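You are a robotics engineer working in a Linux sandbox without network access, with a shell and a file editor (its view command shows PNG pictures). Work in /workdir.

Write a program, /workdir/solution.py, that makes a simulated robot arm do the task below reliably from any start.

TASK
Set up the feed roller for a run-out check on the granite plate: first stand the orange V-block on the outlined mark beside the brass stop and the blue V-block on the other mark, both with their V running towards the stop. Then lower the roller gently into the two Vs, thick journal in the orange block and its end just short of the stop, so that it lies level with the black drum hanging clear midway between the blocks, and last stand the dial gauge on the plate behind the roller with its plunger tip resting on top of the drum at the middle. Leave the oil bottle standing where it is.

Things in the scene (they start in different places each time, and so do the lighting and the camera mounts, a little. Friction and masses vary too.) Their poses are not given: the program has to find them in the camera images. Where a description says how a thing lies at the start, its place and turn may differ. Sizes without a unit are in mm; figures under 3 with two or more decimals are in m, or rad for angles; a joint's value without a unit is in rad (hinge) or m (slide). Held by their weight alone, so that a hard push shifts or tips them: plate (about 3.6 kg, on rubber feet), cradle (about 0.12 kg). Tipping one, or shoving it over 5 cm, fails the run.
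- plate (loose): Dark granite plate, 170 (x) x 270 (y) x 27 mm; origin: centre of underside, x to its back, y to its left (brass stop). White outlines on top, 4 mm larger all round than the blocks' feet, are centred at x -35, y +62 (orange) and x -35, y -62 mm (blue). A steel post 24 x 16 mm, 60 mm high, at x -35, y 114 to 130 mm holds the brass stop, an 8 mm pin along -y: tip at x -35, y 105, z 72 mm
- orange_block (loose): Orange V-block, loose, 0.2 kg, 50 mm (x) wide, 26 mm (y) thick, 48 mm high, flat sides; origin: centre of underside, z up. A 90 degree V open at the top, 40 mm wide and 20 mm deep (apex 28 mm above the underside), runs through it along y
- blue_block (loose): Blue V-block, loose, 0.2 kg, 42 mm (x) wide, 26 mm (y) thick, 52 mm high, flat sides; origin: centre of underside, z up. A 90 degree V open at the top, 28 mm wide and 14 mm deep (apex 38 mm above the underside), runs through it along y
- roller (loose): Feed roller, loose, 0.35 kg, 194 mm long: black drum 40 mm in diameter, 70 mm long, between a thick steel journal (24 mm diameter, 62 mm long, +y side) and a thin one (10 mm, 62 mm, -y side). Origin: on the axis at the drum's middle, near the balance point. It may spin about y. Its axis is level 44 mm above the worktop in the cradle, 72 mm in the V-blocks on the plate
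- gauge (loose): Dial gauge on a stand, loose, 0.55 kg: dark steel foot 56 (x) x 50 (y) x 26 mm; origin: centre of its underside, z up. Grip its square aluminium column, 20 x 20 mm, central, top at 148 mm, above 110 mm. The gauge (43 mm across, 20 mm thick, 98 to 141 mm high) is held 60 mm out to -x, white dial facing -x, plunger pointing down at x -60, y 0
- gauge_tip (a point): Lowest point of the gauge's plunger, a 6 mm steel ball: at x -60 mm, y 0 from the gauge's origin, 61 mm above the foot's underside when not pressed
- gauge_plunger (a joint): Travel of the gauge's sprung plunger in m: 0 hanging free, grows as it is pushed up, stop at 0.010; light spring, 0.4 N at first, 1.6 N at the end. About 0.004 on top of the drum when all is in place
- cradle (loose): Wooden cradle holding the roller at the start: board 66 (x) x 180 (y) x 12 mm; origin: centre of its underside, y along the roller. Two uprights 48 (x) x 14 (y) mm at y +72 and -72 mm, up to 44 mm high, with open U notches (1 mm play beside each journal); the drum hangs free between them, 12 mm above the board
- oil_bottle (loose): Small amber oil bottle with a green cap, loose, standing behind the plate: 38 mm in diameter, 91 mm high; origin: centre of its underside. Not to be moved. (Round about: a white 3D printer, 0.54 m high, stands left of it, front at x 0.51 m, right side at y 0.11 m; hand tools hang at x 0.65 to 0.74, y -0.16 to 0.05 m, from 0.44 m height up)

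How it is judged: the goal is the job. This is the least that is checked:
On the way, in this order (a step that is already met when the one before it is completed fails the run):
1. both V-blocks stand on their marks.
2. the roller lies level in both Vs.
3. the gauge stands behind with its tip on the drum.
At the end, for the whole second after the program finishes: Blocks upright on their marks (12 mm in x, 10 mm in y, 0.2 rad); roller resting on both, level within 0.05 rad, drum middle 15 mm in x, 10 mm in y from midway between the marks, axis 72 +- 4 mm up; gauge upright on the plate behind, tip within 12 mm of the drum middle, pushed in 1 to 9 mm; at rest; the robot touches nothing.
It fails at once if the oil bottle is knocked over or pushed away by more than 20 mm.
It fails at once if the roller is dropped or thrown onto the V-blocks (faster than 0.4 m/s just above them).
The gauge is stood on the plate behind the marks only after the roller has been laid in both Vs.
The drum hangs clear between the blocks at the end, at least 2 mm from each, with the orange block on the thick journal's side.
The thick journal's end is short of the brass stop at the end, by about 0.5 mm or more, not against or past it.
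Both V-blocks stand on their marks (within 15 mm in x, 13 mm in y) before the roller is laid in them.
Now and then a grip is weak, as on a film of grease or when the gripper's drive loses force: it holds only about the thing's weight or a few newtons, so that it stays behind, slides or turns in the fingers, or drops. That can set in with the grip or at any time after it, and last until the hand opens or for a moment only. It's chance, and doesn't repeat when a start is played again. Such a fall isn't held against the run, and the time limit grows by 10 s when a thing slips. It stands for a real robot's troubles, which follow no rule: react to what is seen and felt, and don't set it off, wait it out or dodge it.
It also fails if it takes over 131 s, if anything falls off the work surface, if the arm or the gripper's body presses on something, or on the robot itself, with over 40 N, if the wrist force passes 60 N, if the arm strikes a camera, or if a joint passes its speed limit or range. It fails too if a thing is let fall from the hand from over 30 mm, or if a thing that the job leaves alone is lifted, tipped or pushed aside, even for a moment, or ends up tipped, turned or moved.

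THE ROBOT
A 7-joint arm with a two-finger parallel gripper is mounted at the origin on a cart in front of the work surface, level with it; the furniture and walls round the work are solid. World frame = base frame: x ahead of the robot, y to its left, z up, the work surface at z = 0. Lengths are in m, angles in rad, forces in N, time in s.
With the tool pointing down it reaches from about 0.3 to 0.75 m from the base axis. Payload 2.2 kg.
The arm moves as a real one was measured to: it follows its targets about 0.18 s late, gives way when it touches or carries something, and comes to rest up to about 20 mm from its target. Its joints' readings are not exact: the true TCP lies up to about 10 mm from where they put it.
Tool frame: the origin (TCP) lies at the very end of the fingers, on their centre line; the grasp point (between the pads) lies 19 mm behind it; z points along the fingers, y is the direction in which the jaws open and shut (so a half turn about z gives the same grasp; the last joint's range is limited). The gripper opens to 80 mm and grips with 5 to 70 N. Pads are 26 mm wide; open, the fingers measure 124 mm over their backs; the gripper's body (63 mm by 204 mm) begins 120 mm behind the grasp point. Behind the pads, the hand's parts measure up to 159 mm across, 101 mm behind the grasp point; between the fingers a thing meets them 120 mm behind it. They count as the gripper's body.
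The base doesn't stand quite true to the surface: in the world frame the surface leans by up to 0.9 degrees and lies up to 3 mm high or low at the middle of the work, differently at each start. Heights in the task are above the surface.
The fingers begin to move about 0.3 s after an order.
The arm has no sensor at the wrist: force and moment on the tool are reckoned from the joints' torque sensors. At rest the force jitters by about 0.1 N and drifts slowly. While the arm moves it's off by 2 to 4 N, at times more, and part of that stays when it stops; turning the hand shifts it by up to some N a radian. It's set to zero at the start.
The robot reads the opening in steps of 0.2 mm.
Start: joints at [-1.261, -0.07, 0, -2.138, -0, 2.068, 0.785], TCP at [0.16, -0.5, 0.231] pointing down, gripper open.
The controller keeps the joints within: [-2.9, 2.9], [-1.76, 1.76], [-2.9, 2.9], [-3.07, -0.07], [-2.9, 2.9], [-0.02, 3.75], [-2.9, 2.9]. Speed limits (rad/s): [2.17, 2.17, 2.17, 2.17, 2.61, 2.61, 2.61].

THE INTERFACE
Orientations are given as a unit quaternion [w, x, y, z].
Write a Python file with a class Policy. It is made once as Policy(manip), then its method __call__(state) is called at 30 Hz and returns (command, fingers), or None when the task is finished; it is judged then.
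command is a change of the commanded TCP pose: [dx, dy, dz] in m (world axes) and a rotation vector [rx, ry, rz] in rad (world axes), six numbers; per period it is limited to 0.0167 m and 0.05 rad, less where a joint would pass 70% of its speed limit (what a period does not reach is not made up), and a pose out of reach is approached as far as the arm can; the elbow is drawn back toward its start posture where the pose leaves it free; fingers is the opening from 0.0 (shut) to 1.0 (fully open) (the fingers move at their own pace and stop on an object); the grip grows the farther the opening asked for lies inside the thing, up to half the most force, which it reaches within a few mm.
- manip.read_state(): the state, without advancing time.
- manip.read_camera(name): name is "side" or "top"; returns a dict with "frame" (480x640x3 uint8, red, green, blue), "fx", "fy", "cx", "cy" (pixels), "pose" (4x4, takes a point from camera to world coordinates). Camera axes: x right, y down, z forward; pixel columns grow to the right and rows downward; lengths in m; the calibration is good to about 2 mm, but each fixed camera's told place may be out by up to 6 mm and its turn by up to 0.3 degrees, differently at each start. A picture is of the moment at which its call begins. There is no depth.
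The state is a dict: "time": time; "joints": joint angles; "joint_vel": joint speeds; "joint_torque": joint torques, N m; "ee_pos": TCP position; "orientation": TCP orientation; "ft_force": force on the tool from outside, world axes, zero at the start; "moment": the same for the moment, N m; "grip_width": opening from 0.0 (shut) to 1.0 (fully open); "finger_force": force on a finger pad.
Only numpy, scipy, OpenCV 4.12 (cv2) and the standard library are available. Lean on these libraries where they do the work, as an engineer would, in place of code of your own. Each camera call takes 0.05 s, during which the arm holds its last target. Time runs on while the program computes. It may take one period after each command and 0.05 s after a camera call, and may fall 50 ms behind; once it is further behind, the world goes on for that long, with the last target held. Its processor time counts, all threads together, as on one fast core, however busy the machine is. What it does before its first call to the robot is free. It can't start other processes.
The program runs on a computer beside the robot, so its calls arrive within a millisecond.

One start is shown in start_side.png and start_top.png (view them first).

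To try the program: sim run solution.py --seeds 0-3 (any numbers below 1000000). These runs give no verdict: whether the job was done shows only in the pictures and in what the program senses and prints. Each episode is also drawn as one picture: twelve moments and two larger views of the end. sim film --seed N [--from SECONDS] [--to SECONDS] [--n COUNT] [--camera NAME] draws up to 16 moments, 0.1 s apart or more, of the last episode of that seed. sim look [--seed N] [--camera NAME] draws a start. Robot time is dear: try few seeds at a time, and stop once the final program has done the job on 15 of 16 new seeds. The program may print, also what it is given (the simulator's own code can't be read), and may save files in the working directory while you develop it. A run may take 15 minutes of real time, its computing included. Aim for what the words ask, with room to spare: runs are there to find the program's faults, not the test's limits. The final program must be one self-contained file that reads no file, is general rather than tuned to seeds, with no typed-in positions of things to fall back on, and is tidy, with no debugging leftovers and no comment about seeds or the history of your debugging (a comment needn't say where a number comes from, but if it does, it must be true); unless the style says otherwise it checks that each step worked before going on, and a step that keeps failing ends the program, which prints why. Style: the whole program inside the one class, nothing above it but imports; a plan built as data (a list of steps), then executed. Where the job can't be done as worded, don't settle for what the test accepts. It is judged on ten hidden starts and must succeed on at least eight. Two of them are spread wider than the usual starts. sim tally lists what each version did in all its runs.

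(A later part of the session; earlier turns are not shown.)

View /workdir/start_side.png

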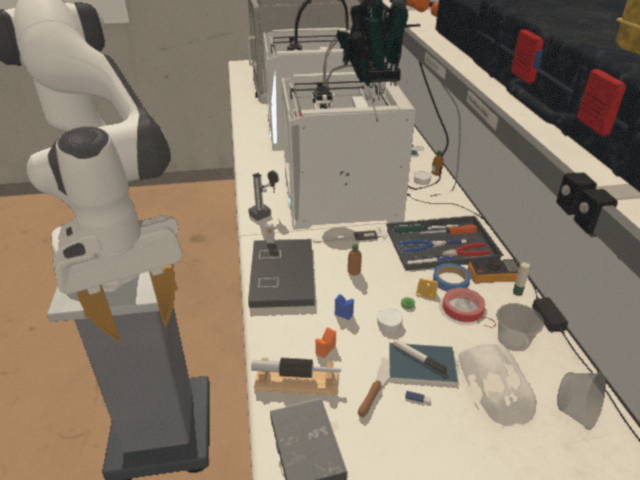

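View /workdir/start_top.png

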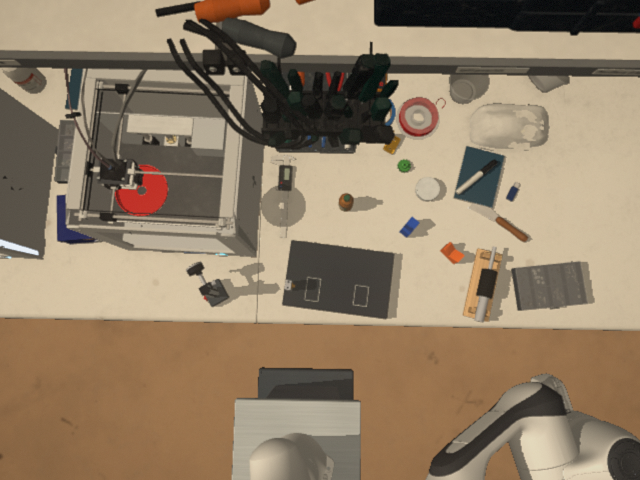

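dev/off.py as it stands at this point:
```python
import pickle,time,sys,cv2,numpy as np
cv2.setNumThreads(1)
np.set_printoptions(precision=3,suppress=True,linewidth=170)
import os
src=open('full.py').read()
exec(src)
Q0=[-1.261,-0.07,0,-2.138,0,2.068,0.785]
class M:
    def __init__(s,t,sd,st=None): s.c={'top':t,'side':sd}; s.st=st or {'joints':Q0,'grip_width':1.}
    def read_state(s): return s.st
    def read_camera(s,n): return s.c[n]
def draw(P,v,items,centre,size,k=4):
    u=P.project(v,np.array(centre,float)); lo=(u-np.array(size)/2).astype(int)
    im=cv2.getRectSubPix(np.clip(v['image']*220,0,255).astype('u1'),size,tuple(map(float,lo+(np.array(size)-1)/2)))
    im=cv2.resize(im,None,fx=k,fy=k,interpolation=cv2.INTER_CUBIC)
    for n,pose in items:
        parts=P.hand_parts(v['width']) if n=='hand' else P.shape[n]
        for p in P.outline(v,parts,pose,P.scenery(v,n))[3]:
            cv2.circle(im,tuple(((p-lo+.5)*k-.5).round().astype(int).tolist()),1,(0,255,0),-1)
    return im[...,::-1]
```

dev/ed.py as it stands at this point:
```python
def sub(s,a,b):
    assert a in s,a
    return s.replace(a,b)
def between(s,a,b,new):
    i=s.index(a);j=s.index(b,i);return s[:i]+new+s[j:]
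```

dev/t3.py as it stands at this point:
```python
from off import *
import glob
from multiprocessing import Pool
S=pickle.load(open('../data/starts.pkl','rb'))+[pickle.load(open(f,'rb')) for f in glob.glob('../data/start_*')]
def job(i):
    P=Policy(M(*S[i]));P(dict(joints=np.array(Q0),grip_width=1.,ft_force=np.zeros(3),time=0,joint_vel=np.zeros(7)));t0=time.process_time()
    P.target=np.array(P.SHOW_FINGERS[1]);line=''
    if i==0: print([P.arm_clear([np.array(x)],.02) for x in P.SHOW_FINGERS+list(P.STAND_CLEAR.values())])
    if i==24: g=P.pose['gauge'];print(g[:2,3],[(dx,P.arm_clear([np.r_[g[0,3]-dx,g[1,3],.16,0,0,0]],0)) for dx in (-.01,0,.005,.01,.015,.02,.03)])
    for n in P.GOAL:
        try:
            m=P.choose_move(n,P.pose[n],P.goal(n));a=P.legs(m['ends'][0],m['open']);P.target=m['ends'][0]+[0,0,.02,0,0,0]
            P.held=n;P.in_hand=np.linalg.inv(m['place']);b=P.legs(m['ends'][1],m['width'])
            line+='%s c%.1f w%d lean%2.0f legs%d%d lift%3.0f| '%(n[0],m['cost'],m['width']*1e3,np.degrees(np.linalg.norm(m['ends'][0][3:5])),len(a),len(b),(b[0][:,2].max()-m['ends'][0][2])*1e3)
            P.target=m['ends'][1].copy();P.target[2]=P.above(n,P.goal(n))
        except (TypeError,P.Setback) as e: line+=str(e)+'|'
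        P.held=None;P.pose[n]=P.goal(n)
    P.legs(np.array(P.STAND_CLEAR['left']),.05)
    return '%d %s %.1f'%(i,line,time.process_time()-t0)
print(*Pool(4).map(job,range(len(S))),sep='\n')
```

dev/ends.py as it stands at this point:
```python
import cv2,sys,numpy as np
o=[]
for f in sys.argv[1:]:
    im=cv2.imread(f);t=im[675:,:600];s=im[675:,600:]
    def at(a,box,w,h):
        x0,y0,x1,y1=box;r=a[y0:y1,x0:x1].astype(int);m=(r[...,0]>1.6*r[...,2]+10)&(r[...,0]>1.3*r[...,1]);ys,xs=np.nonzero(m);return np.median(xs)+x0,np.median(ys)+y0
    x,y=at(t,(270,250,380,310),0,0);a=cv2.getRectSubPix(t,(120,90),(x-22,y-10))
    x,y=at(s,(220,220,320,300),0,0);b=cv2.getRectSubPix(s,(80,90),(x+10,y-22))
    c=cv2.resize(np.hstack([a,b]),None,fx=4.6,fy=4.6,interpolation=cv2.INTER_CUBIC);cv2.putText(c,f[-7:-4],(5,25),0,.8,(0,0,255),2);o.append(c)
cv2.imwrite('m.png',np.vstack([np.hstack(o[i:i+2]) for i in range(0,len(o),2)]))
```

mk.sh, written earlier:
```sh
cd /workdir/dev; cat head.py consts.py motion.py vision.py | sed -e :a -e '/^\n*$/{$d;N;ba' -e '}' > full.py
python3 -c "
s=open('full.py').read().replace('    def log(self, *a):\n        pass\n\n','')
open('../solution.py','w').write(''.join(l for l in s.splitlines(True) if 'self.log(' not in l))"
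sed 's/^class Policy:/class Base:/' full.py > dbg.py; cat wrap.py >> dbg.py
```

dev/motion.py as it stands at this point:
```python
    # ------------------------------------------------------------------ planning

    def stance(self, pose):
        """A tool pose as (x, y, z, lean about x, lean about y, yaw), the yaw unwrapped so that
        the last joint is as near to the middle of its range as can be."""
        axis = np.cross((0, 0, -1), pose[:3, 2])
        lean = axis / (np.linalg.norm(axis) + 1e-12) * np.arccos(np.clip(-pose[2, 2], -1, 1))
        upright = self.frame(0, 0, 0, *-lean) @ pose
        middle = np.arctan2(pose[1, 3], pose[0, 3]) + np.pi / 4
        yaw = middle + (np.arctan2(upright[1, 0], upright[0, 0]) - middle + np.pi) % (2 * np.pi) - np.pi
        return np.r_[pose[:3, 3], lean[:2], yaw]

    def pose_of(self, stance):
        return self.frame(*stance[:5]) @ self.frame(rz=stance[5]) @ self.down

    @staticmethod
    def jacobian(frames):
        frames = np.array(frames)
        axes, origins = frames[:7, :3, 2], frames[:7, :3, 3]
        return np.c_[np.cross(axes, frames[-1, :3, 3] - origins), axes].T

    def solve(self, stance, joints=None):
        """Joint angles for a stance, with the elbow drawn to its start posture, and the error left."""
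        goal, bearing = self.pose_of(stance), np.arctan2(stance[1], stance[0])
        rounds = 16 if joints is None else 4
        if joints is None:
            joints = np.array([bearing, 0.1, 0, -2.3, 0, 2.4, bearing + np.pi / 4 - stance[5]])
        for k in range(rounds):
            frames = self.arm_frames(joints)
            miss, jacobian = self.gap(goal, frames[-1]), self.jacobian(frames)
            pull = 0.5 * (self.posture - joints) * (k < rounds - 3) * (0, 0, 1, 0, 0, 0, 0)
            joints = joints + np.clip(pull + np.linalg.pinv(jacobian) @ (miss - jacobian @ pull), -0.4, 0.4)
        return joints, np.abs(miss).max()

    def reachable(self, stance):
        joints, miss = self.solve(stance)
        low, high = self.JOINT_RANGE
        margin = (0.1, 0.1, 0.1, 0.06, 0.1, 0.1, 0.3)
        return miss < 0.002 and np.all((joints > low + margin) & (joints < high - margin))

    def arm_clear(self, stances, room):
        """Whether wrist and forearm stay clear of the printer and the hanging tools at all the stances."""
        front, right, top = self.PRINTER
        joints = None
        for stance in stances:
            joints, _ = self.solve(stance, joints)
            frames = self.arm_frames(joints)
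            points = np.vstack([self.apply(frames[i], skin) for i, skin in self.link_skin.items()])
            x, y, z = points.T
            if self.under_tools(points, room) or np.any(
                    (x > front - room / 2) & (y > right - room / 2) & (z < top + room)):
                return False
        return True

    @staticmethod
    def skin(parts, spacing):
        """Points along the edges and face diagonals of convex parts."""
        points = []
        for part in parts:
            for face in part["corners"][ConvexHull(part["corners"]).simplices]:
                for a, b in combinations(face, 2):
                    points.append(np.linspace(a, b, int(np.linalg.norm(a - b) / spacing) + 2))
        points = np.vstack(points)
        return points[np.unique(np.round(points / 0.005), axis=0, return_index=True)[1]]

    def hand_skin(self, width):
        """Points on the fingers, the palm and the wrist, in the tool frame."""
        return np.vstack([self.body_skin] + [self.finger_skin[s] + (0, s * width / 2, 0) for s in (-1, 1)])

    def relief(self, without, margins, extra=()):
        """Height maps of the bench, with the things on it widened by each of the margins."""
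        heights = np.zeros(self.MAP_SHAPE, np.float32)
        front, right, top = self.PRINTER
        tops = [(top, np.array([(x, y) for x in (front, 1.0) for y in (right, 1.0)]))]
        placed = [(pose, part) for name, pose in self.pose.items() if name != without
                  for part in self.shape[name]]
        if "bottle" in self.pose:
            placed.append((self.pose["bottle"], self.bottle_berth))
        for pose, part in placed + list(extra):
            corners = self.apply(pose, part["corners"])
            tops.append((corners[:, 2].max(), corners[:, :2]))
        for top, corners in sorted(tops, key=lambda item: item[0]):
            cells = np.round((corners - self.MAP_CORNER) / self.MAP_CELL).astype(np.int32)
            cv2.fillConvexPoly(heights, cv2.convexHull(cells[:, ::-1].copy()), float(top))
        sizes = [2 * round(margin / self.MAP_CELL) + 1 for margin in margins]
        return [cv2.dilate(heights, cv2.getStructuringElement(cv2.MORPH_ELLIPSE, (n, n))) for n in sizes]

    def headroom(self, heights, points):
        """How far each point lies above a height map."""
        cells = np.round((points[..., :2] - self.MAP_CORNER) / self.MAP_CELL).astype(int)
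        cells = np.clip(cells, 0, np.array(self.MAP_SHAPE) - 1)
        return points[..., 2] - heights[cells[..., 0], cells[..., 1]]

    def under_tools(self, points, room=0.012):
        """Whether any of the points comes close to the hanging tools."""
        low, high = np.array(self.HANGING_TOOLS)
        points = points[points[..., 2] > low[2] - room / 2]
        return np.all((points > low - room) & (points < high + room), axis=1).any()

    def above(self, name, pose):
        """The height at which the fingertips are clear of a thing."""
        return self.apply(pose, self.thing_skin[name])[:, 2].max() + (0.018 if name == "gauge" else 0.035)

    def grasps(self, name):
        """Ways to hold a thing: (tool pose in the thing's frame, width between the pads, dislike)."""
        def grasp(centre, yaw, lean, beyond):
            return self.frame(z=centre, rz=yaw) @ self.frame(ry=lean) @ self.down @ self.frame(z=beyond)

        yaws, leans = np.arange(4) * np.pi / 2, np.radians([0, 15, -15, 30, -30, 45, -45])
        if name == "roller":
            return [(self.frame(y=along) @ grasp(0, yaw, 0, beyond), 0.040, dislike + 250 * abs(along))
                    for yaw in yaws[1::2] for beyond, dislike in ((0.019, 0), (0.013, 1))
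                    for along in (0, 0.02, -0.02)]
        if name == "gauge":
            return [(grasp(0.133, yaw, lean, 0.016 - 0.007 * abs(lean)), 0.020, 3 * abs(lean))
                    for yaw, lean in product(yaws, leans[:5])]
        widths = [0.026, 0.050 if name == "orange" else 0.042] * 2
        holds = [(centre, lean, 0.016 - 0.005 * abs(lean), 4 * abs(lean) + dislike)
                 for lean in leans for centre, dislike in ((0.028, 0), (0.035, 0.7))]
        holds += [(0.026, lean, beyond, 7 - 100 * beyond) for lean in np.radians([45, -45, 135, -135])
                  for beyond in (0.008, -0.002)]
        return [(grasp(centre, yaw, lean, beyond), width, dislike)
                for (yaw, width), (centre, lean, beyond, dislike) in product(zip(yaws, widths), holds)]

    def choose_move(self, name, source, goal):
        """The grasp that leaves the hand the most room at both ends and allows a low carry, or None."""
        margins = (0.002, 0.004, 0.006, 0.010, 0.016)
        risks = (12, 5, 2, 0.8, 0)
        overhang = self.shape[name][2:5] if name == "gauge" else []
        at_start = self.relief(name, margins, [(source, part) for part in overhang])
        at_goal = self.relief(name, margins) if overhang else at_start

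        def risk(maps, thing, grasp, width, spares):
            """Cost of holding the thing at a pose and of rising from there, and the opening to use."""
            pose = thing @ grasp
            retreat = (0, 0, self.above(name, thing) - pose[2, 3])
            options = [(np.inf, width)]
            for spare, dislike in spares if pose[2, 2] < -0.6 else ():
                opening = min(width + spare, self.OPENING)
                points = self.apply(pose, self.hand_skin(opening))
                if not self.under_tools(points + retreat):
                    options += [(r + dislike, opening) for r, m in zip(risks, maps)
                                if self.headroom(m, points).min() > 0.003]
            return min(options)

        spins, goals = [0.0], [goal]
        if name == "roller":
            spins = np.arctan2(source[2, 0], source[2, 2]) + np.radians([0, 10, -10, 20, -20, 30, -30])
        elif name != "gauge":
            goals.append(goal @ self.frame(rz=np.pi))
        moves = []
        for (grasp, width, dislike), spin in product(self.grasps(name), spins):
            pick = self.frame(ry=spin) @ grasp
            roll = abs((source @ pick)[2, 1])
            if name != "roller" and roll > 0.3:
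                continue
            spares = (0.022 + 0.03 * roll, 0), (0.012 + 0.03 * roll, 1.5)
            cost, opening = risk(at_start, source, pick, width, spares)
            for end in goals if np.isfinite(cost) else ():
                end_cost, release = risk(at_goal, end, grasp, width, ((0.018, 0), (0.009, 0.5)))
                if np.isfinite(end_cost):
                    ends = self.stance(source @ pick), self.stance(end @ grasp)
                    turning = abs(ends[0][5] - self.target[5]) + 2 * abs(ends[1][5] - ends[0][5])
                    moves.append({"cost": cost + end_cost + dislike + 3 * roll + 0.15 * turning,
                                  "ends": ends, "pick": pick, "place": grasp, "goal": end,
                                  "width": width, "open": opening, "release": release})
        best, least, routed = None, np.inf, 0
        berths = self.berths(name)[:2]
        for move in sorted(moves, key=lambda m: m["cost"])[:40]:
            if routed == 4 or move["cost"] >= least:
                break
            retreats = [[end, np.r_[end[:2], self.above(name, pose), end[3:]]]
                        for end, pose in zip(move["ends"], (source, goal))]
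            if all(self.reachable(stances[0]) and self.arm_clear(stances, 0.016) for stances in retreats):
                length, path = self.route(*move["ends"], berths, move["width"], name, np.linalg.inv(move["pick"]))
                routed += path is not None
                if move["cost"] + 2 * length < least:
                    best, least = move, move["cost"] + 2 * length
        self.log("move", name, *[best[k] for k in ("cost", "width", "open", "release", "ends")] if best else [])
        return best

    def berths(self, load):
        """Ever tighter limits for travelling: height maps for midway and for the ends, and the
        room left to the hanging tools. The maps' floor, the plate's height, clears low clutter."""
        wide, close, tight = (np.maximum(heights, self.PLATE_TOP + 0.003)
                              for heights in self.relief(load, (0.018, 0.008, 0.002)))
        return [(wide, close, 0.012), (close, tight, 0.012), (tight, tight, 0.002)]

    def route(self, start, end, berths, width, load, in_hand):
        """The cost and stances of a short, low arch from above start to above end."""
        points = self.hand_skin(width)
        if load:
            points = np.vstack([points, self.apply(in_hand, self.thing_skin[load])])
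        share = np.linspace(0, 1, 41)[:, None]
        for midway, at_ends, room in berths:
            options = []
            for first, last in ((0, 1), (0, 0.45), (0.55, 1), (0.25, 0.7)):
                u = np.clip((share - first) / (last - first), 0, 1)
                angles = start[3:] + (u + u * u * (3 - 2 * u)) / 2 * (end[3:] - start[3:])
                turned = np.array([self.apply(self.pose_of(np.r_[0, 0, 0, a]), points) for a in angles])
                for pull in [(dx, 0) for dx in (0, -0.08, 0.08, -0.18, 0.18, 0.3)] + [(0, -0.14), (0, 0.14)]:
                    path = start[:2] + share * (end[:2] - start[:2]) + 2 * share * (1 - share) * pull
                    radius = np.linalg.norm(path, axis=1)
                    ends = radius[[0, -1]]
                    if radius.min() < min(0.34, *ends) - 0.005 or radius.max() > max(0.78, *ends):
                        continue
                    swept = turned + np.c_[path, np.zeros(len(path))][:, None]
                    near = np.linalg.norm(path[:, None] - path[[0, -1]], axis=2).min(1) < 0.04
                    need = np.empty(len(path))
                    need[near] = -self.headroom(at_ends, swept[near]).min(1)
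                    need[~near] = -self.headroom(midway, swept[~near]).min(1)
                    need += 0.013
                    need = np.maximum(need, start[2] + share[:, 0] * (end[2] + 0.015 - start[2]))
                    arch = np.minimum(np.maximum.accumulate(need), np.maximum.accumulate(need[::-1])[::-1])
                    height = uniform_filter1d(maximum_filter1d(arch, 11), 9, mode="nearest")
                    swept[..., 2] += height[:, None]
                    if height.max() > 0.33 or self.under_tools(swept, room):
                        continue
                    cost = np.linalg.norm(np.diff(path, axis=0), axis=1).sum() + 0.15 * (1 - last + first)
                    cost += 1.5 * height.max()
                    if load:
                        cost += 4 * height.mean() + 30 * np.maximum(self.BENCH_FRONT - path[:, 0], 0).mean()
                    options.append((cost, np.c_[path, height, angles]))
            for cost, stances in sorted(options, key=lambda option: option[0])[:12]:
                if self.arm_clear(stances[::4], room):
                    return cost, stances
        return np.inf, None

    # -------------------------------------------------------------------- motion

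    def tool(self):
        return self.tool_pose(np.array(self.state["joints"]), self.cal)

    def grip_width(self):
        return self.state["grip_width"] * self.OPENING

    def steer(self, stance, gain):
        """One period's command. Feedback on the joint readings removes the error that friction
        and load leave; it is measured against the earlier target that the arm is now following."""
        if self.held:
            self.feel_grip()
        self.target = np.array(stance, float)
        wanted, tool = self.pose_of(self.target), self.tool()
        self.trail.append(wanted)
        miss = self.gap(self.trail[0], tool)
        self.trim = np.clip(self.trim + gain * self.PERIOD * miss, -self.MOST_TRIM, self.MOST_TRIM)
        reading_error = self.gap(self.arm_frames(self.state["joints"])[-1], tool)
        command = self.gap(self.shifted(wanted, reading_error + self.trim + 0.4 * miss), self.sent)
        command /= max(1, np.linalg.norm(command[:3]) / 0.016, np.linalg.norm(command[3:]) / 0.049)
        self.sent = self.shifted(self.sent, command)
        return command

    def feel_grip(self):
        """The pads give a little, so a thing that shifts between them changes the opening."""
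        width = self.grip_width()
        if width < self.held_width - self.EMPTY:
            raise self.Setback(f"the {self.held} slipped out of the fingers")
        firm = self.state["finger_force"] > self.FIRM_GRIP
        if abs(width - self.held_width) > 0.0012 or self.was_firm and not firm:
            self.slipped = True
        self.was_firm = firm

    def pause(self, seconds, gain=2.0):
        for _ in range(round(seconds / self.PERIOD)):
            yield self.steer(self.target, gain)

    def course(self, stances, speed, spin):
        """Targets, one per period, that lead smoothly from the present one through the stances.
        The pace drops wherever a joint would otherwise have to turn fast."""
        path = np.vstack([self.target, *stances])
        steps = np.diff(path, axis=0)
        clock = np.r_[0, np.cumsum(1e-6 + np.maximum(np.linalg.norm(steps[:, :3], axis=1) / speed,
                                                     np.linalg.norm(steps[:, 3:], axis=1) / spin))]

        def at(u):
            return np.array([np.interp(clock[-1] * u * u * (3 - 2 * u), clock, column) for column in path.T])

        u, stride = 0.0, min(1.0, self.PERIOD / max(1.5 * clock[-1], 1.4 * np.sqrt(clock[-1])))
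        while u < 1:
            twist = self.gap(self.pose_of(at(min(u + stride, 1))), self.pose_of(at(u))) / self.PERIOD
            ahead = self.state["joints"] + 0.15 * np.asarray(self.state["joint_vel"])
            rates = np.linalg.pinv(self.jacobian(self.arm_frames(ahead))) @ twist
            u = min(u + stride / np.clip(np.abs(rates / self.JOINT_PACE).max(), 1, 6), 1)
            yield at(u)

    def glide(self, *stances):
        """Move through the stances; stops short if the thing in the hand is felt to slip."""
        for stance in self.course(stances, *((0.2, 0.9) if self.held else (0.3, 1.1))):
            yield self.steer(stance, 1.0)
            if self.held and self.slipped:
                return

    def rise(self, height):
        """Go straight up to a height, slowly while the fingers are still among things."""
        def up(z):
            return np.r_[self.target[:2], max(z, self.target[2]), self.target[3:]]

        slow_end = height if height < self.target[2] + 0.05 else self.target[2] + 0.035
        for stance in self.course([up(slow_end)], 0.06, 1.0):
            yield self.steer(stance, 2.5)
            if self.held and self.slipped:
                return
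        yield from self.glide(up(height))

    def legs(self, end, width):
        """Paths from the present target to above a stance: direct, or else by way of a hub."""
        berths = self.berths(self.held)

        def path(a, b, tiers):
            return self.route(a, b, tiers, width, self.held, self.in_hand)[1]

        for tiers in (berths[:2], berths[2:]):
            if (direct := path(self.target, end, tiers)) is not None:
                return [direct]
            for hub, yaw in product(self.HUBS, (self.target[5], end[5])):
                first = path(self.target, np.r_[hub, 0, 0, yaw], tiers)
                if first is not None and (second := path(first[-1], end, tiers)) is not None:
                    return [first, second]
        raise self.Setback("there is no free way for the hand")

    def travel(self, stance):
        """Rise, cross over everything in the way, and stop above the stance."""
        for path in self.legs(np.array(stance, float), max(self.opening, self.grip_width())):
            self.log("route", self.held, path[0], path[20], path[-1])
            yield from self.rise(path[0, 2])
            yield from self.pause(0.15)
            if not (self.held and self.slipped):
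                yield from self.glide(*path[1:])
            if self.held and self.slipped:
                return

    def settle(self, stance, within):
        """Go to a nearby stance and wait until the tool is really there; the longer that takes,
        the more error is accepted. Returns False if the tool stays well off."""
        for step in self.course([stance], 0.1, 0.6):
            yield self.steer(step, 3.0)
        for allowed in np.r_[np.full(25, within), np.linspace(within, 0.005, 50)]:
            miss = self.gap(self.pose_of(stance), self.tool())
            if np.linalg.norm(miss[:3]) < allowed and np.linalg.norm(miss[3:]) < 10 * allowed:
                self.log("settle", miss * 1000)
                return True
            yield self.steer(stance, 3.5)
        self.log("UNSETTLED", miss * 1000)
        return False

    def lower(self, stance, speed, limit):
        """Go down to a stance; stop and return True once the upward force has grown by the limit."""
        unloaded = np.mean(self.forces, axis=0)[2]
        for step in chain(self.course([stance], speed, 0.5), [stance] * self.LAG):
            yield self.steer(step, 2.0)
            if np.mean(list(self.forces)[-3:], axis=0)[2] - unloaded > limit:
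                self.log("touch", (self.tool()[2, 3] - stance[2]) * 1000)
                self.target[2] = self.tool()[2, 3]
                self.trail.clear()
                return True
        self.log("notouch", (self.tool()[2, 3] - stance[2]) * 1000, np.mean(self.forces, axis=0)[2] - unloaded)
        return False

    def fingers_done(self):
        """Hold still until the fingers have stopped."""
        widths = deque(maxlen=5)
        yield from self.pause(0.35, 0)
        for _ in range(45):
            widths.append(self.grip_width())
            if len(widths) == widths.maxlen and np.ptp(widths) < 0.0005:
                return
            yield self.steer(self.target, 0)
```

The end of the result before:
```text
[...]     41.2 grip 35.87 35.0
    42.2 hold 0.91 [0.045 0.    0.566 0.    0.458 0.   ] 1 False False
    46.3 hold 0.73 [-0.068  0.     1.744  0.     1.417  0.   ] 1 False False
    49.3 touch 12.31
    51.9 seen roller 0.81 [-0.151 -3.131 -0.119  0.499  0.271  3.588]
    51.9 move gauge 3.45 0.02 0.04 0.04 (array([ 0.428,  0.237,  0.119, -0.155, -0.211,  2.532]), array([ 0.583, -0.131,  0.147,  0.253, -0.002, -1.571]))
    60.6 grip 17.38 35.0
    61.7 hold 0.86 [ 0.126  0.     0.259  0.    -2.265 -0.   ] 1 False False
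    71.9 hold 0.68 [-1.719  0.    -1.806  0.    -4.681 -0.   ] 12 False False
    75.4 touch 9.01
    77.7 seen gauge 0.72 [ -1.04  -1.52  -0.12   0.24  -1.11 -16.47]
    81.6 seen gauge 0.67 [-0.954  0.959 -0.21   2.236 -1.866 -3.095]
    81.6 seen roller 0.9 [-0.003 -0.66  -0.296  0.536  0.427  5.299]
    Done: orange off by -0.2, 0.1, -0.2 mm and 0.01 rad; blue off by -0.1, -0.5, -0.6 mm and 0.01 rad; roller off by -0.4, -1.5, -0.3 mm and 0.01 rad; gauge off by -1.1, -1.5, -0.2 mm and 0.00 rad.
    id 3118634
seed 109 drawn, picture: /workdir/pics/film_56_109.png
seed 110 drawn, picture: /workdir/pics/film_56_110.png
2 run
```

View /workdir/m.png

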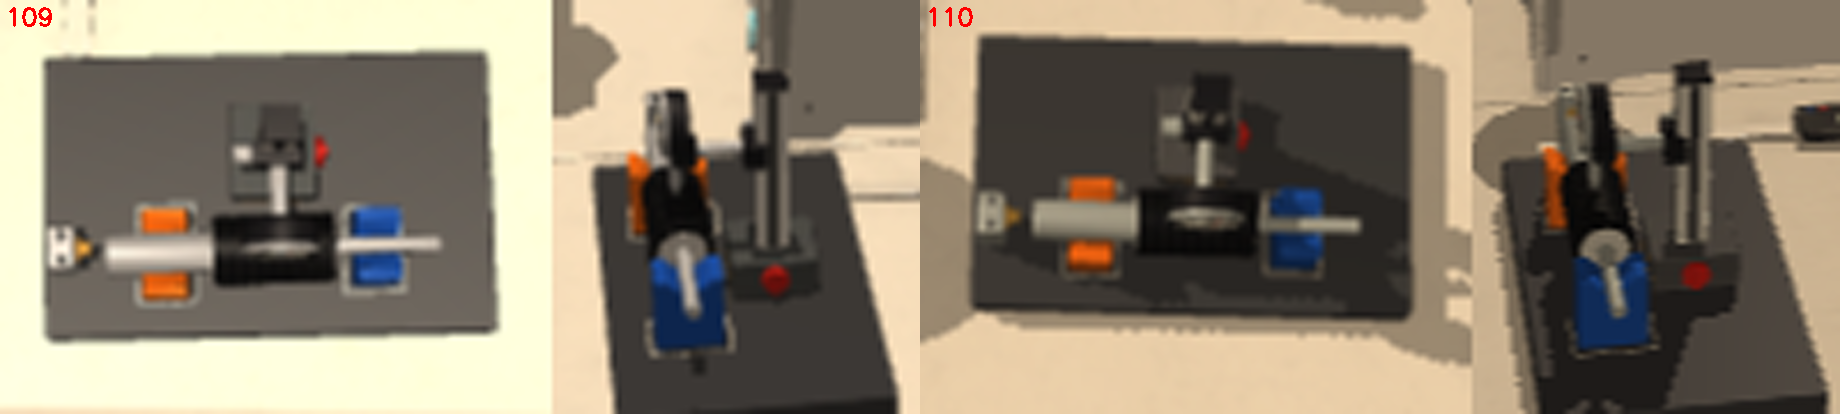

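```bash
cd /workdir/dev; python3 -c "
from off import *
import glob
P=Policy(None)
for f in glob.glob('../data/r[0-9]*.pkl'):
    rec,sh=pickle.load(open(f,'rb'));cal=sh[-1][3];b=[]
    for r in rec[::3]:
        F=[P.to_bench(cal)@x for x in P.arm_frames(r[0]['joints']+cal[15:])]
        p=np.vstack([P.apply(F[i],s) for i,s in P.link_skin.items()]+[P.apply(F[-1],P.hand_skin(r[0]['grip_width']*.08))])
        d=lambda lo,hi:np.linalg.norm(np.maximum(np.maximum(lo-p,p-hi),0),axis=1).min()*1e3
        b.append((d(np.array([.51,.11,0]),np.array([1,1,.54])),d(*np.array(P.HANGING_TOOLS)),r[0]['time']))
    b=np.array(b);print(f,b[:,0].min().round(),b[b[:,0].argmin(),2].round(),b[:,1].min().round(),b[b[:,1].argmin(),2].round())
"; awk 'length>120' ../solution.py; wc -l ../solution.py; sed -n 222,410p ../solution.py; python3 - <<'E'
import re
s=open('/workdir/solution.py').read()
for n in re.findall(r'def (\w+)',s)+re.findall(r'\b([A-Z][A-Z_]{2,})\b',s):
    if len(re.findall(r'\b'+n+r'\b',s))<2: print('unused',n)
E
```

```text
../data/r3255983.pkl 11.0 9.0 45.0 58.0
../data/r3316307.pkl 11.0 11.0 0.0 47.0
../data/r3370448.pkl 28.0 130.0 35.0 103.0
../data/r3545856.pkl 5.0 67.0 27.0 25.0
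../data/r3118634.pkl 20.0 66.0 7.0 71.0
../data/r3693692.pkl 2.0 27.0 25.0 39.0
../data/r3723582.pkl 31.0 60.0 35.0 20.0
../data/r3345703.pkl 22.0 73.0 27.0 8.0
../data/r3459249.pkl 17.0 105.0 19.0 97.0
1215 ../solution.py
        if move is None:
            for stop in self.stops(name):
                move = self.choose_move(name, self.pose[name], stop)
                if move and self.choose_move(name, stop, goal):
                    break
            else:
                raise self.Setback(f"there is no room to move the {name}")
        before = self.pose[name]
        try:
            yield from self.pick(name, move)
            yield from self.place(name, move)
        except self.Setback:
            if self.held:
                yield from self.abandon()
            yield from self.let_go(name, move["open"])
            if name in self.pose and np.all(np.abs(self.gap(self.pose[name], before)) < [0.004] * 3 + [0.1] * 3):
                self.glimpsed.discard(name)
            raise
        yield from self.let_go(name, move["release"])

    def abandon(self):
        """Give up a carry: if the thing is still in the fingers, set it down where it is."""
        name, self.held = self.held, None
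        del self.pose[name]
        if self.grip_width() < self.held_width - self.EMPTY:
            self.deadline += self.SLIP_BONUS
        else:
            lowest = self.apply(self.tool() @ self.in_hand, self.thing_skin[name])[:, 2].min()
            yield from self.lower(self.target - (0, 0, lowest + 0.002, 0, 0, 0), 0.04, 6)

    def stops(self, name):
        """Free places, on the back of the plate or where a block stood, to set a thing down for a regrip."""
        if name == "roller":
            return [self.home[name]]
        ways = [np.eye(4)] if name == "gauge" else [np.eye(4), self.frame(y=0.025, z=0.013, rx=np.pi / 2)]
        spots = [self.pose["plate"] @ self.frame(0.04, y, self.PLATE_TOP) for y in (-0.07, 0.03)]
        spots += [self.frame(*self.home[block][:2, 3]) for block in ("orange", "blue")]
        heights, = self.relief(name, [0.008])
        poses = [spot @ self.frame(rz=k * np.pi / 2) @ way for way, spot, k in product(ways, spots, range(4))]
        return [pose for pose in poses
                if self.headroom(heights, self.apply(pose, self.thing_skin[name])).min() > -0.002]

    def pick(self, name, move):
        """Grip a thing and lift it a little; if it slips, put it straight back."""
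        self.opening = move["open"]
        yield from self.travel(self.stance(self.pose[name] @ move["pick"]))
        yield from self.pause(0.3)
        self.sight_fingers([self.photo("side")], (3, 2))
        self.refresh()
        grasp = self.stance(self.pose[name] @ move["pick"])
        if not (yield from self.settle(np.r_[grasp[:2], self.target[2], grasp[3:]], 0.002)):
            raise self.Setback(f"the hand does not come to rest above the {name}")
        if (yield from self.lower(grasp, 0.09, 10)) or not (yield from self.settle(grasp, 0.0015)):
            raise self.Setback(f"the fingers met something on the way down to the {name}")
        self.opening = 0.0
        yield from self.fingers_done()
        width = self.grip_width()
        if not -0.007 < width - move["width"] < 0.002:
            raise self.Setback(f"the fingers closed to {width * 1000:.0f} mm on the {name}")
        if self.state["finger_force"] < self.FIRM_GRIP:
            raise self.Setback(f"the grip on the {name} is weak")
        # The jaws centre and square the thing; any other error of the tool stays in the grip.
        error = self.gap(np.linalg.inv(self.tool()) @ self.pose[name] @ move["pick"], np.eye(4))
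        self.in_hand = self.frame(*error * (1, 0, 1, 0, 1, 0)) @ np.linalg.inv(move["place"])
        self.held, self.held_width, self.slipped, self.was_firm = name, width, False, True
        yield from self.rise(grasp[2] + 0.02)
        yield from self.pause(0.2)
        if self.slipped:
            self.held = None
            yield from self.lower(grasp, 0.05, 5)
            raise self.Setback(f"the {name} slipped as it was lifted")
        self.check_hold()

    def place(self, name, move):
        """Carry the held thing over its goal and lower it until it is felt to land. Whenever it
        slips, see how it now sits in the fingers and aim again."""
        goal = move["goal"]
        for _ in range(8):
            stance = self.stance(goal @ np.linalg.inv(self.in_hand))
            if np.linalg.norm((stance - self.target)[:2]) > 0.012 or np.abs(stance - self.target)[3:].max() > 0.15:
                yield from self.travel(stance)
            yield from self.pause(0.2)
            if self.check_hold():
                continue
            yield from self.settle(np.r_[stance[:2], self.target[2], stance[3:]], 0.002)
            near = stance + (0, 0, 0.007, 0, 0, 0)
            if self.slipped:
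                continue
            if (yield from self.lower(near, 0.08, 7)):
                yield from self.pause(0.4, 0)
                break
            yield from self.settle(near, 0.0015)
            if not self.slipped:
                break
        else:
            raise self.Setback(f"the {name} keeps slipping")
        self.pose[name], self.held = goal, None
        yield from self.lower(stance - (0, 0, 0.012, 0, 0, 0), 0.02, 5)

    def check_hold(self):
        """See how the thing sits in the fingers. True if it has slipped or shifted."""
        views, slipped = self.photos()[::-1], self.slipped
        self.held_width, self.slipped = self.grip_width(), False
        tool = self.tool_pose(views[0]["joints"], self.cal)
        down = tool[2, :3] * (-1, 0, -1)
        fits = []
        for turn, slide in product((None, 0, 0.35, -0.35, 0.7, -0.7), (0, 0.009)):
            about_pads = self.frame(*slide * down + (0, 0, -0.012), ry=turn or 0) @ self.frame(z=0.012)
            guess = tool @ about_pads @ self.in_hand
            spread = np.r_[0.001 + 0.005 * np.abs(down), 0.01, 0.01 if turn is None else 0.15, 0.01]
            pose, quality = self.fit(self.held, views, lambda _: guess, spread, axes=tool[:3, :3])
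            fits.append((quality - (0 if turn is None else 0.08 + 0.05 * abs(turn)) - 3 * slide, pose))
            if quality > 0.7 and not slipped:
                break
        quality, pose = max(fits, key=lambda item: item[0])
        change = self.gap(np.linalg.inv(tool) @ pose, self.in_hand) * (1, 0, 1, 0, 1, 0)
        shifted = quality > self.GOOD_FIT and (np.linalg.norm(change[:3]) > 0.005 or abs(change[4]) > 0.15)
        if shifted or slipped and quality > self.GOOD_FIT:
            self.in_hand = self.shifted(self.in_hand, change)
        return shifted or slipped

    def let_go(self, name, opening):
        """Open, rise clear, and look whether the thing stands where it is believed to."""
        self.opening = opening
        yield from self.fingers_done()
        clear = self.above(name, self.pose[name]) if name in self.pose else 0.19
        hand = self.apply(self.tool(), self.hand_skin(opening))
        while clear > self.target[2]:
            up = np.array([0, 0, clear - self.target[2], 0, 0, 0])
            if not self.under_tools(hand + up[:3], 0.008) and self.arm_clear([self.target + up], 0.008):
                break
            clear -= 0.005
        yield from self.rise(clear)
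        yield from self.pause(0.2)
        self.glimpsed.add(name)
        if name in self.pose:
            views = self.photos()
            self.remember(name, views, *self.nearby(name, views))

    def nearby(self, name, views):
        """Look for a thing close to where it is believed to rest: (pose, share of outline matched)."""
        fits = []
        for k, (x, y) in enumerate([(0, 0), (0.009, 0), (-0.009, 0), (0, 0.012), (0, -0.012)]):
            guess = self.shifted(self.pose[name], (x, y, 0, 0, 0, 0))
            pose, quality = self.fit(name, views, lambda _: guess, self.STANDING)
            fits.append((quality + 0.04 * (k == 0), pose, quality))
        return max(fits, key=lambda item: item[0])[1:]

    def remember(self, name, views, pose, quality):
        """Keep a sighting if it is good; otherwise the thing counts as lost."""
        self.pose.pop(name, None)
        if quality > self.SURE_FIT[name]:
            self.pose[name], self.seen_in[name] = pose, views

    def find(self, name, views):
        """Locate a thing in clear views: where it is believed to be, or else anywhere."""
        pose, quality = self.nearby(name, views) if name in self.pose else (None, 0.0)
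        # Under a roller that lies true a block is mostly hidden, but it must be upright.
        if name in ("orange", "blue") and quality > self.GOOD_FIT and not self.misplaced("roller"):
            self.pose[name], self.seen_in[name] = pose, views
            return
        doubt, lead = (0.15, 0.06) if name == "roller" else (0.05, 0.1)
        if quality < self.SURE_FIT[name] + doubt:
            elsewhere = self.search(name, views)
            if elsewhere[1] > quality + lead or quality <= self.SURE_FIT[name] < elsewhere[1]:
                pose, quality = elsewhere
        self.remember(name, views, pose, quality)

    def look_around(self):
        """Stand clear on one side, and if need be on the other, and find every thing afresh."""
        wanted = list(self.GOAL)[::-1]
        for side in ("left", "right") if self.target[1] < 0.08 else ("right", "left"):
            yield from self.travel(self.STAND_CLEAR[side])
            yield from self.pause(0.2)
            views = self.photos()
            for name in sorted(wanted, key=lambda n: n in self.pose):
                if name in self.pose and side == "left" and self.pose[name][1, 3] > 0.1:
                    if name not in self.glimpsed:
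                        wanted.remove(name)
                    continue
                self.find(name, views)
                if name in self.pose:
                    wanted.remove(name)
            if not wanted:
                self.glimpsed.clear()
                return
        raise self.Setback("not found: " + ", ".join(wanted))

    def photos(self):
unused __init__
unused __call__
unused MORPH_ELLIPSE
unused INTER_LINEAR
unused BORDER_REPLICATE
unused TM_CCORR
```

```bash
cd /workdir/dev; python3 - <<'E'
from ed import *
s=open('motion.py').read()
s=sub(s,"for x in (front, 1.0) for y in (right, 1.0)","for x in (front - 0.005, 1.0) for y in (right - 0.005, 1.0)")
open('motion.py','w').write(s)
E
sh mk.sh; export OMP_NUM_THREADS=1; python3 t3.py | grep -E "None|free|c[4-9]\.|c[0-9][0-9]|legs2|legs12"; python3 t9.py | grep -v regrip;  python3 t9.py | grep -c regrip
```

```text
5 o c0.3 w50 lean 0 legs11 lift 43| b c0.3 w26 lean 0 legs11 lift 43| r c0.5 w40 lean 0 legs11 lift 69| 'NoneType' object is not subscriptable| 1.4
12 o c2.3 w50 lean 0 legs11 lift 78| b c0.3 w42 lean 0 legs11 lift 43| r c4.7 w40 lean30 legs11 lift142| g c1.1 w20 lean 0 legs11 lift 44|  1.7
18 o c4.5 w26 lean 0 legs11 lift154| b c1.3 w26 lean15 legs11 lift100| r c0.4 w40 lean 0 legs11 lift138| g c1.4 w20 lean 0 legs11 lift 44|  1.8
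200
75 orange NONE 2.6s [ 0.671 -0.239] -145 [ 0.462 -0.149] [ 0.675 -0.375]
20
```

```bash
cd /workdir/dev; sed -i 's/product(yaws, leans\[:5\])/product(yaws, np.r_[leans[:5], 0.66, -0.66])/' motion.py; sh mk.sh; export OMP_NUM_THREADS=1; python3 t3.py | grep -E "None|free|c[4-9]\.|c[0-9][0-9]|legs2|legs12|lean38"; python3 t9.py > o.txt; grep -v regrip o.txt; grep -c regrip o.txt
```

```text
5 o c0.3 w50 lean 0 legs11 lift 43| b c0.3 w26 lean 0 legs11 lift 43| r c0.5 w40 lean 0 legs11 lift 69| g c3.4 w20 lean38 legs11 lift105|  1.6
12 o c2.3 w50 lean 0 legs11 lift 78| b c0.3 w42 lean 0 legs11 lift 43| r c4.7 w40 lean30 legs11 lift142| g c1.1 w20 lean 0 legs11 lift 44|  1.9
18 o c4.5 w26 lean 0 legs11 lift154| b c1.3 w26 lean15 legs11 lift100| r c0.4 w40 lean 0 legs11 lift138| g c1.4 w20 lean 0 legs11 lift 44|  1.9
200
75 orange NONE 2.7s [ 0.671 -0.239] -145 [ 0.462 -0.149] [ 0.675 -0.375]
18
```

```bash
cd /workdir && md5sum solution.py && sim run solution.py --seeds 200-207 > final_a.log 2>&1; cat final_a.log
```

```text
2eb9dd25c29c787ae1c03bc8cd2341d2  solution.py
seed 200: ran (74.12 s, 4.02 s of it while the program computed)
  peaks (forces smoothed over 0.04 s; joint_speed as a share of its limit): {'wrist_N': 7.98, 'joint_speed': 0.48}
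  printed:
    Done: orange off by 0.7, -0.7, 0.0 mm and 0.01 rad; blue off by 0.8, 0.6, -0.3 mm and 0.02 rad; roller off by -0.6, -0.4, -0.1 mm and 0.01 rad; gauge off by -2.5, -1.2, -0.0 mm and 0.01 rad.
seed 201: ran (84.49 s, 4.53 s of it while the program computed)
  peaks (forces smoothed over 0.04 s; joint_speed as a share of its limit): {'wrist_N': 8.37, 'joint_speed': 0.6}
  printed:
    Done: orange off by 2.3, 2.7, 0.1 mm and 0.01 rad; blue off by -0.2, -0.3, -0.3 mm and 0.02 rad; roller off by -0.1, -0.0, -0.0 mm and 0.00 rad; gauge off by -2.9, -2.0, -0.0 mm and 0.02 rad.
seed 202: ran (80.5 s, 4.03 s of it while the program computed)
  peaks (forces smoothed over 0.04 s; joint_speed as a share of its limit): {'wrist_N': 7.32, 'joint_speed': 0.5}
  printed:
    Done: orange off by 1.0, -0.8, 0.3 mm and 0.01 rad; blue off by 0.3, -0.3, -0.3 mm and 0.01 rad; roller off by -0.2, 0.6, -0.1 mm and 0.00 rad; gauge off by -1.3, -2.2, -0.0 mm and 0.01 rad.
seed 203: ran (91.82 s, 4.25 s of it while the program computed)
  peaks (forces smoothed over 0.04 s; joint_speed as a share of its limit): {'wrist_N': 8.24, 'joint_speed': 0.47}
  printed:
    30 s: going on to stand the blue block: the blue slipped as it was lifted.
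    38 s: going on to stand the blue block: the blue slipped as it was lifted.
    Done: orange off by 1.3, 0.8, 0.4 mm and 0.02 rad; blue off by 1.6, -2.1, -0.6 mm and 0.05 rad; roller off by -0.7, 0.0, -0.2 mm and 0.00 rad; gauge off by 2.8, -2.3, -0.2 mm and 0.01 rad.
seed 204: ran (85.59 s, 3.99 s of it while the program computed)
  peaks (forces smoothed over 0.04 s; joint_speed as a share of its limit): {'wrist_N': 6.78, 'joint_speed': 0.48}
  printed:
    Done: orange off by 2.9, 1.5, 0.4 mm and 0.01 rad; blue off by 0.2, -1.0, -0.8 mm and 0.03 rad; roller off by -0.2, -1.6, -0.2 mm and 0.01 rad; gauge off by -1.7, -2.4, -0.2 mm and 0.00 rad.
seed 205: ran (90.13 s, 4.39 s of it while the program computed)
  peaks (forces smoothed over 0.04 s; joint_speed as a share of its limit): {'wrist_N': 7.97, 'joint_speed': 0.52}
  printed:
    61 s: going on to lay the roller in the Vs: roller off by 0.3, 5.9, -0.0 mm and 0.01 rad.
    Done: orange off by -0.8, 0.5, 0.1 mm and 0.04 rad; blue off by 0.1, -0.5, -0.7 mm and 0.01 rad; roller off by -0.2, 4.2, -0.2 mm and 0.00 rad; gauge off by -1.4, 0.1, -0.2 mm and 0.01 rad.
seed 206: ran (81.84 s, 3.81 s of it while the program computed)
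  peaks (forces smoothed over 0.04 s; joint_speed as a share of its limit): {'wrist_N': 7.24, 'joint_speed': 0.48}
  printed:
    Done: orange off by 0.6, -1.0, 0.3 mm and 0.01 rad; blue off by -2.2, 1.7, -0.4 mm and 0.01 rad; roller off by -1.1, 2.1, -0.0 mm and 0.00 rad; gauge off by -2.2, 1.8, -0.0 mm and 0.01 rad.
seed 207: ran (79.32 s, 4.08 s of it while the program computed)
  peaks (forces smoothed over 0.04 s; joint_speed as a share of its limit): {'wrist_N': 7.19, 'joint_speed': 0.49}
  printed:
    Done: orange off by 0.4, -0.1, 0.4 mm and 0.01 rad; blue off by 1.7, -1.2, -0.5 mm and 0.01 rad; roller off by -1.2, 0.1, -0.0 mm and 0.00 rad; gauge off by 2.1, -1.5, -0.0 mm and 0.02 rad.
seed 200 drawn, picture: /workdir/pics/film_64_200.png
seed 201 drawn, picture: /workdir/pics/film_64_201.png
seed 202 drawn, picture: /workdir/pics/film_64_202.png
seed 203 drawn, picture: /workdir/pics/film_64_203.png
seed 204 drawn, picture: /workdir/pics/film_64_204.png
seed 205 drawn, picture: /workdir/pics/film_64_205.png
seed 206 drawn, picture: /workdir/pics/film_64_206.png
seed 207 drawn, picture: /workdir/pics/film_64_207.png
8 run
```

```bash
cd /workdir && sim run solution.py --seeds 208-215 > final_b.log 2>&1; cat final_b.log; python3 dev/ends.py $(grep -o 'pics/film[0-9_]*.png' final_a.log) && cp m.png m_a.png; python3 dev/ends.py $(grep -o 'pics/film[0-9_]*.png' final_b.log) && cp m.png m_b.png
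```

View /workdir/m_a.png

View /workdir/m_b.png

```text
seed 208: ran (82.6 s, 3.63 s of it while the program computed)
  peaks (forces smoothed over 0.04 s; joint_speed as a share of its limit): {'wrist_N': 8.3, 'joint_speed': 0.55}
  printed:
    Done: orange off by 0.8, 0.5, 0.0 mm and 0.01 rad; blue off by -0.6, 1.0, 0.1 mm and 0.01 rad; roller off by -0.1, -0.0, 0.0 mm and 0.01 rad; gauge off by -1.6, 0.7, 0.1 mm and 0.00 rad.
seed 209: ran (80.18 s, 3.81 s of it while the program computed)
  peaks (forces smoothed over 0.04 s; joint_speed as a share of its limit): {'wrist_N': 9.18, 'joint_speed': 0.5}
  printed:
    Done: orange off by 1.3, -0.4, 0.4 mm and 0.01 rad; blue off by 0.3, -1.9, -0.4 mm and 0.02 rad; roller off by -1.0, -0.5, -0.1 mm and 0.00 rad; gauge off by -0.3, -1.6, -0.1 mm and 0.00 rad.
seed 210: ran (83.51 s, 4.04 s of it while the program computed)
  peaks (forces smoothed over 0.04 s; joint_speed as a share of its limit): {'wrist_N': 7.04, 'joint_speed': 0.54}
  printed:
    Done: orange off by -0.5, -0.6, 0.2 mm and 0.01 rad; blue off by -0.5, -0.8, -0.3 mm and 0.01 rad; roller off by -0.3, -0.4, -0.0 mm and 0.00 rad; gauge off by -2.6, -0.3, -0.1 mm and 0.01 rad.
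seed 211: ran (77.68 s, 3.75 s of it while the program computed)
  peaks (forces smoothed over 0.04 s; joint_speed as a share of its limit): {'wrist_N': 7.96, 'joint_speed': 0.49}
  printed:
    Done: orange off by 0.4, -0.3, 0.3 mm and 0.01 rad; blue off by 0.7, -2.4, -0.4 mm and 0.01 rad; roller off by -0.7, -0.8, -0.1 mm and 0.00 rad; gauge off by -0.0, -1.2, -0.2 mm and 0.01 rad.
seed 212: ran (79.76 s, 3.86 s of it while the program computed)
  peaks (forces smoothed over 0.04 s; joint_speed as a share of its limit): {'wrist_N': 5.94, 'joint_speed': 0.49}
  printed:
    Done: orange off by 2.0, -2.5, -0.0 mm and 0.02 rad; blue off by 0.6, -2.0, -0.2 mm and 0.01 rad; roller off by -0.7, 1.1, -0.1 mm and 0.00 rad; gauge off by -2.3, 1.5, 0.0 mm and 0.00 rad.
seed 213: ran (110.15 s, 6.37 s of it while the program computed)
  peaks (forces smoothed over 0.04 s; joint_speed as a share of its limit): {'wrist_N': 14.62, 'joint_speed': 0.53}
  printed:
    65 s: going on to lay the roller in the Vs: roller out of sight.
    69 s: going on to lay the roller in the Vs: roller off by -0.6, 2.1, -0.1 mm and 3.00 rad.
    Done: orange off by 0.2, 1.0, 0.1 mm and 0.01 rad; blue off by 1.0, -2.6, -0.7 mm and 0.01 rad; roller off by -0.8, 1.4, -0.0 mm and 0.00 rad; gauge off by 0.0, 0.0, -0.1 mm and 0.01 rad.
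seed 214: ran (76.38 s, 3.98 s of it while the program computed)
  peaks (forces smoothed over 0.04 s; joint_speed as a share of its limit): {'wrist_N': 8.36, 'joint_speed': 0.55}
  printed:
    Done: orange off by 0.3, -0.1, 0.2 mm and 0.00 rad; blue off by -0.6, 0.3, -0.1 mm and 0.04 rad; roller off by -0.3, -1.0, -0.0 mm and 0.01 rad; gauge off by -0.8, 0.4, 0.1 mm and 0.03 rad.
seed 215: ran (81.99 s, 3.86 s of it while the program computed)
  peaks (forces smoothed over 0.04 s; joint_speed as a share of its limit): {'wrist_N': 6.01, 'joint_speed': 0.5}
  printed:
    Done: orange off by -0.0, -1.6, 0.9 mm and 0.02 rad; blue off by 0.9, -2.5, -0.8 mm and 0.03 rad; roller off by -1.2, -1.1, -0.0 mm and 0.01 rad; gauge off by -1.5, 0.9, -0.1 mm and 0.01 rad.
seed 208 drawn, picture: /workdir/pics/film_72_208.png
seed 209 drawn, picture: /workdir/pics/film_72_209.png
seed 210 drawn, picture: /workdir/pics/film_72_210.png
seed 211 drawn, picture: /workdir/pics/film_72_211.png
seed 212 drawn, picture: /workdir/pics/film_72_212.png
seed 213 drawn, picture: /workdir/pics/film_72_213.png
seed 214 drawn, picture: /workdir/pics/film_72_214.png
seed 215 drawn, picture: /workdir/pics/film_72_215.png
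8 run
numpy/_core/fromnumeric.py:3860: RuntimeWarning: Mean of empty slice.
  return _methods._mean(a, axis=axis, dtype=dtype,
numpy/_core/_methods.py:144: RuntimeWarning: invalid value encountered in scalar divide
  ret = ret.dtype.type(ret / rcount)
bash:  3290 Segmentation fault         python3 dev/ends.py $(grep -o 'pics/film[0-9_]*.png' final_b.log)
```

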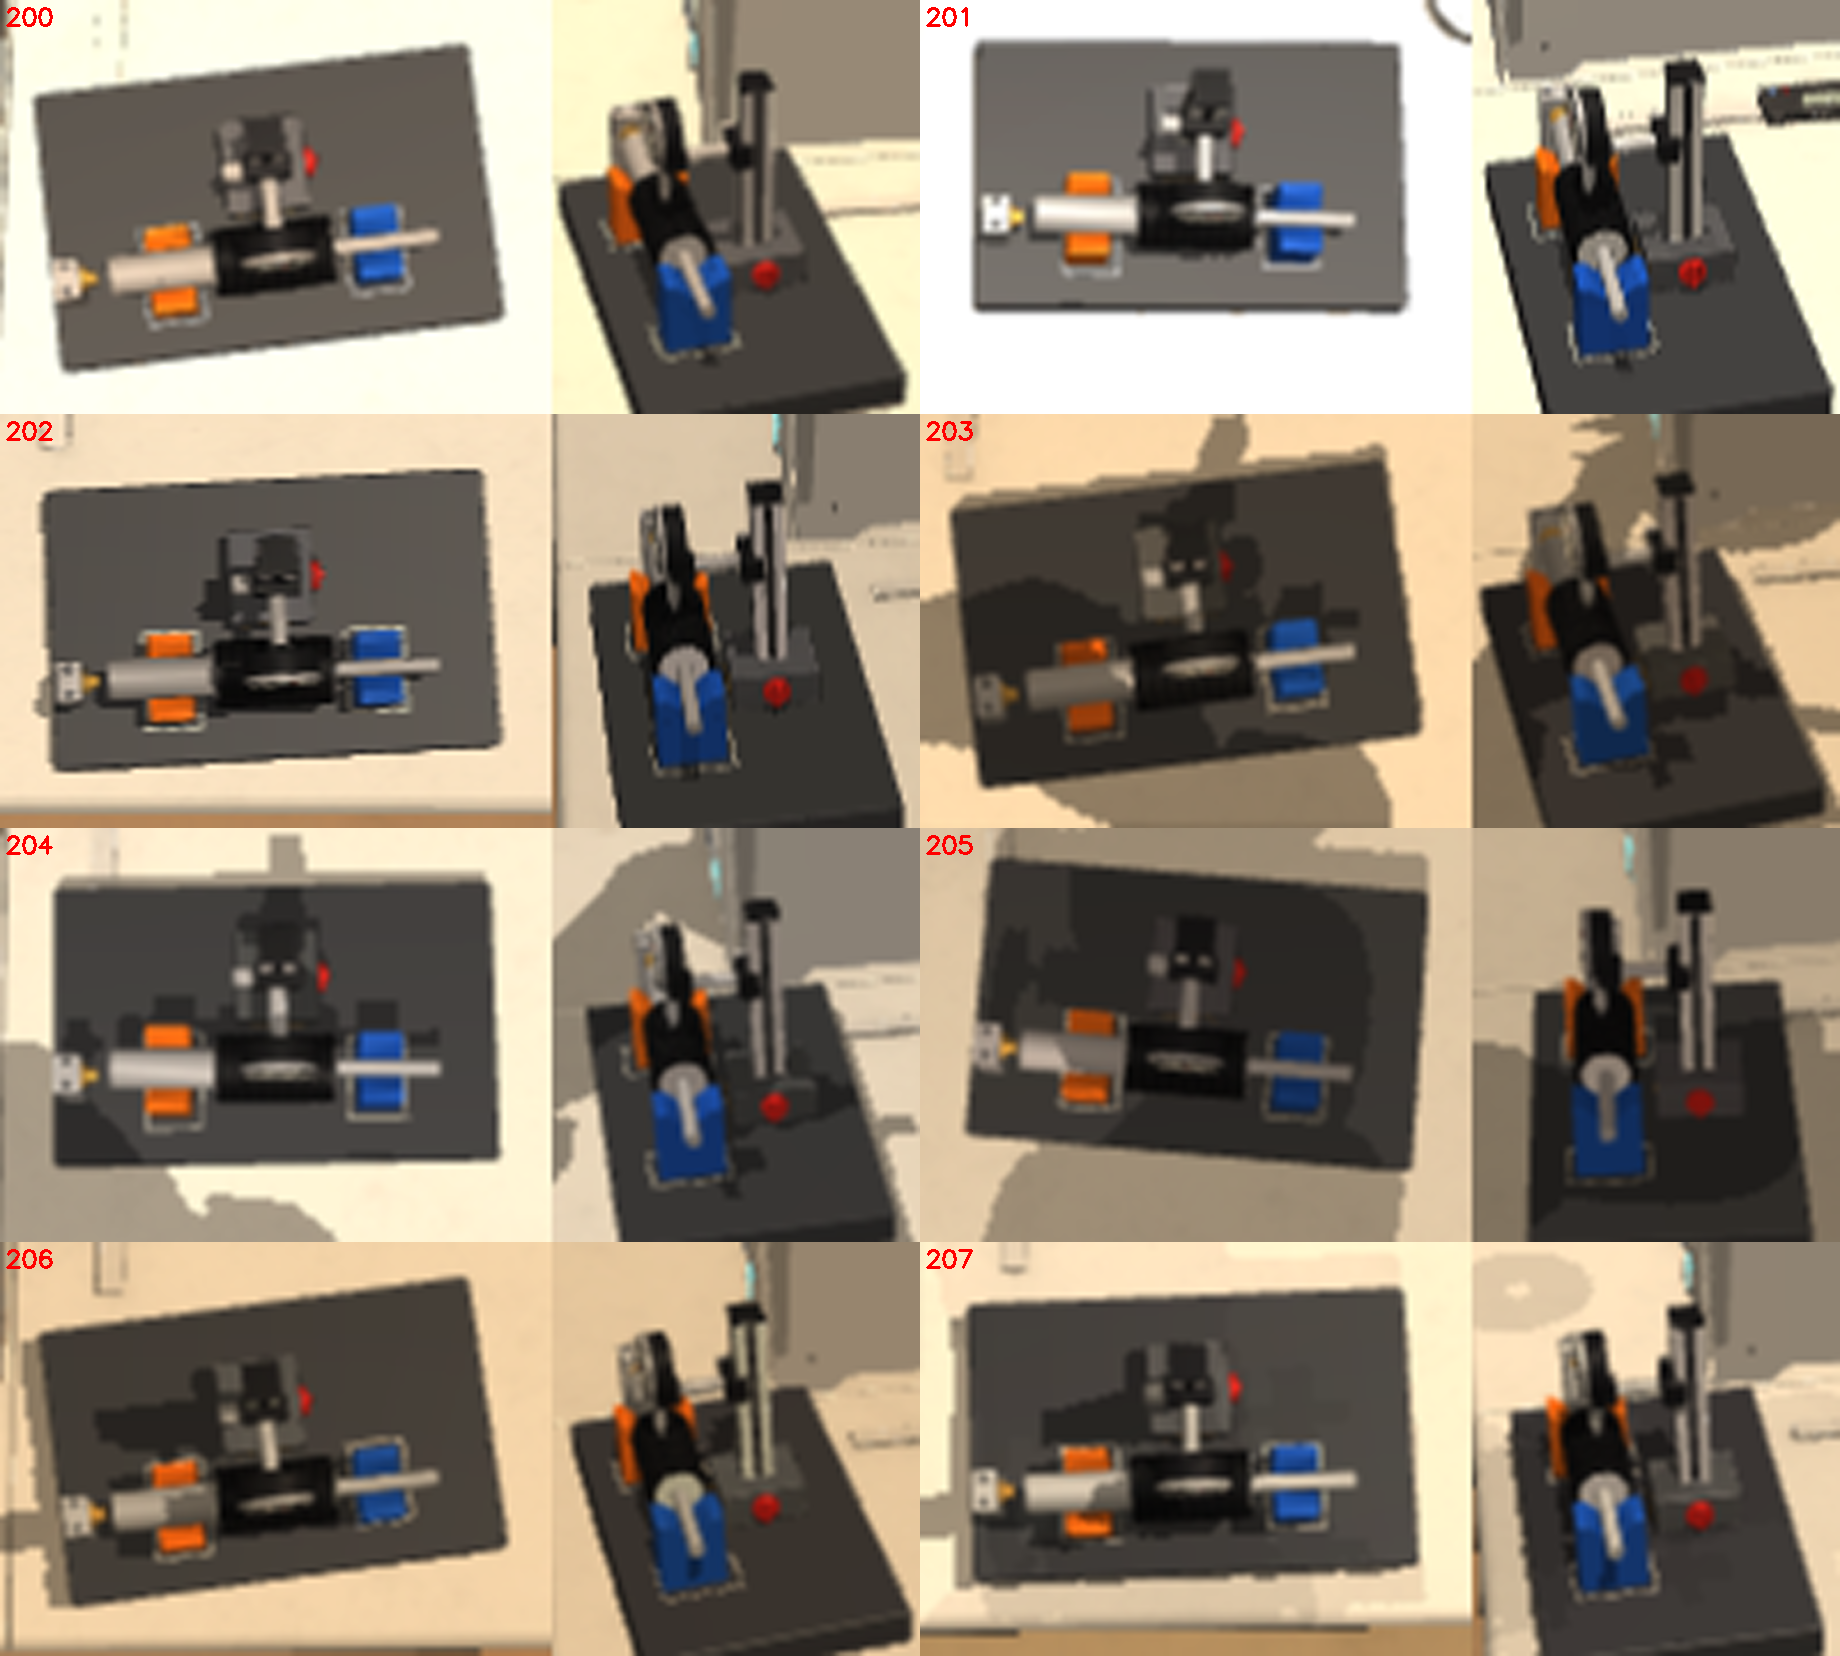

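```text
The path /workdir/m_b.png does not exist. Please provide a valid path.
```

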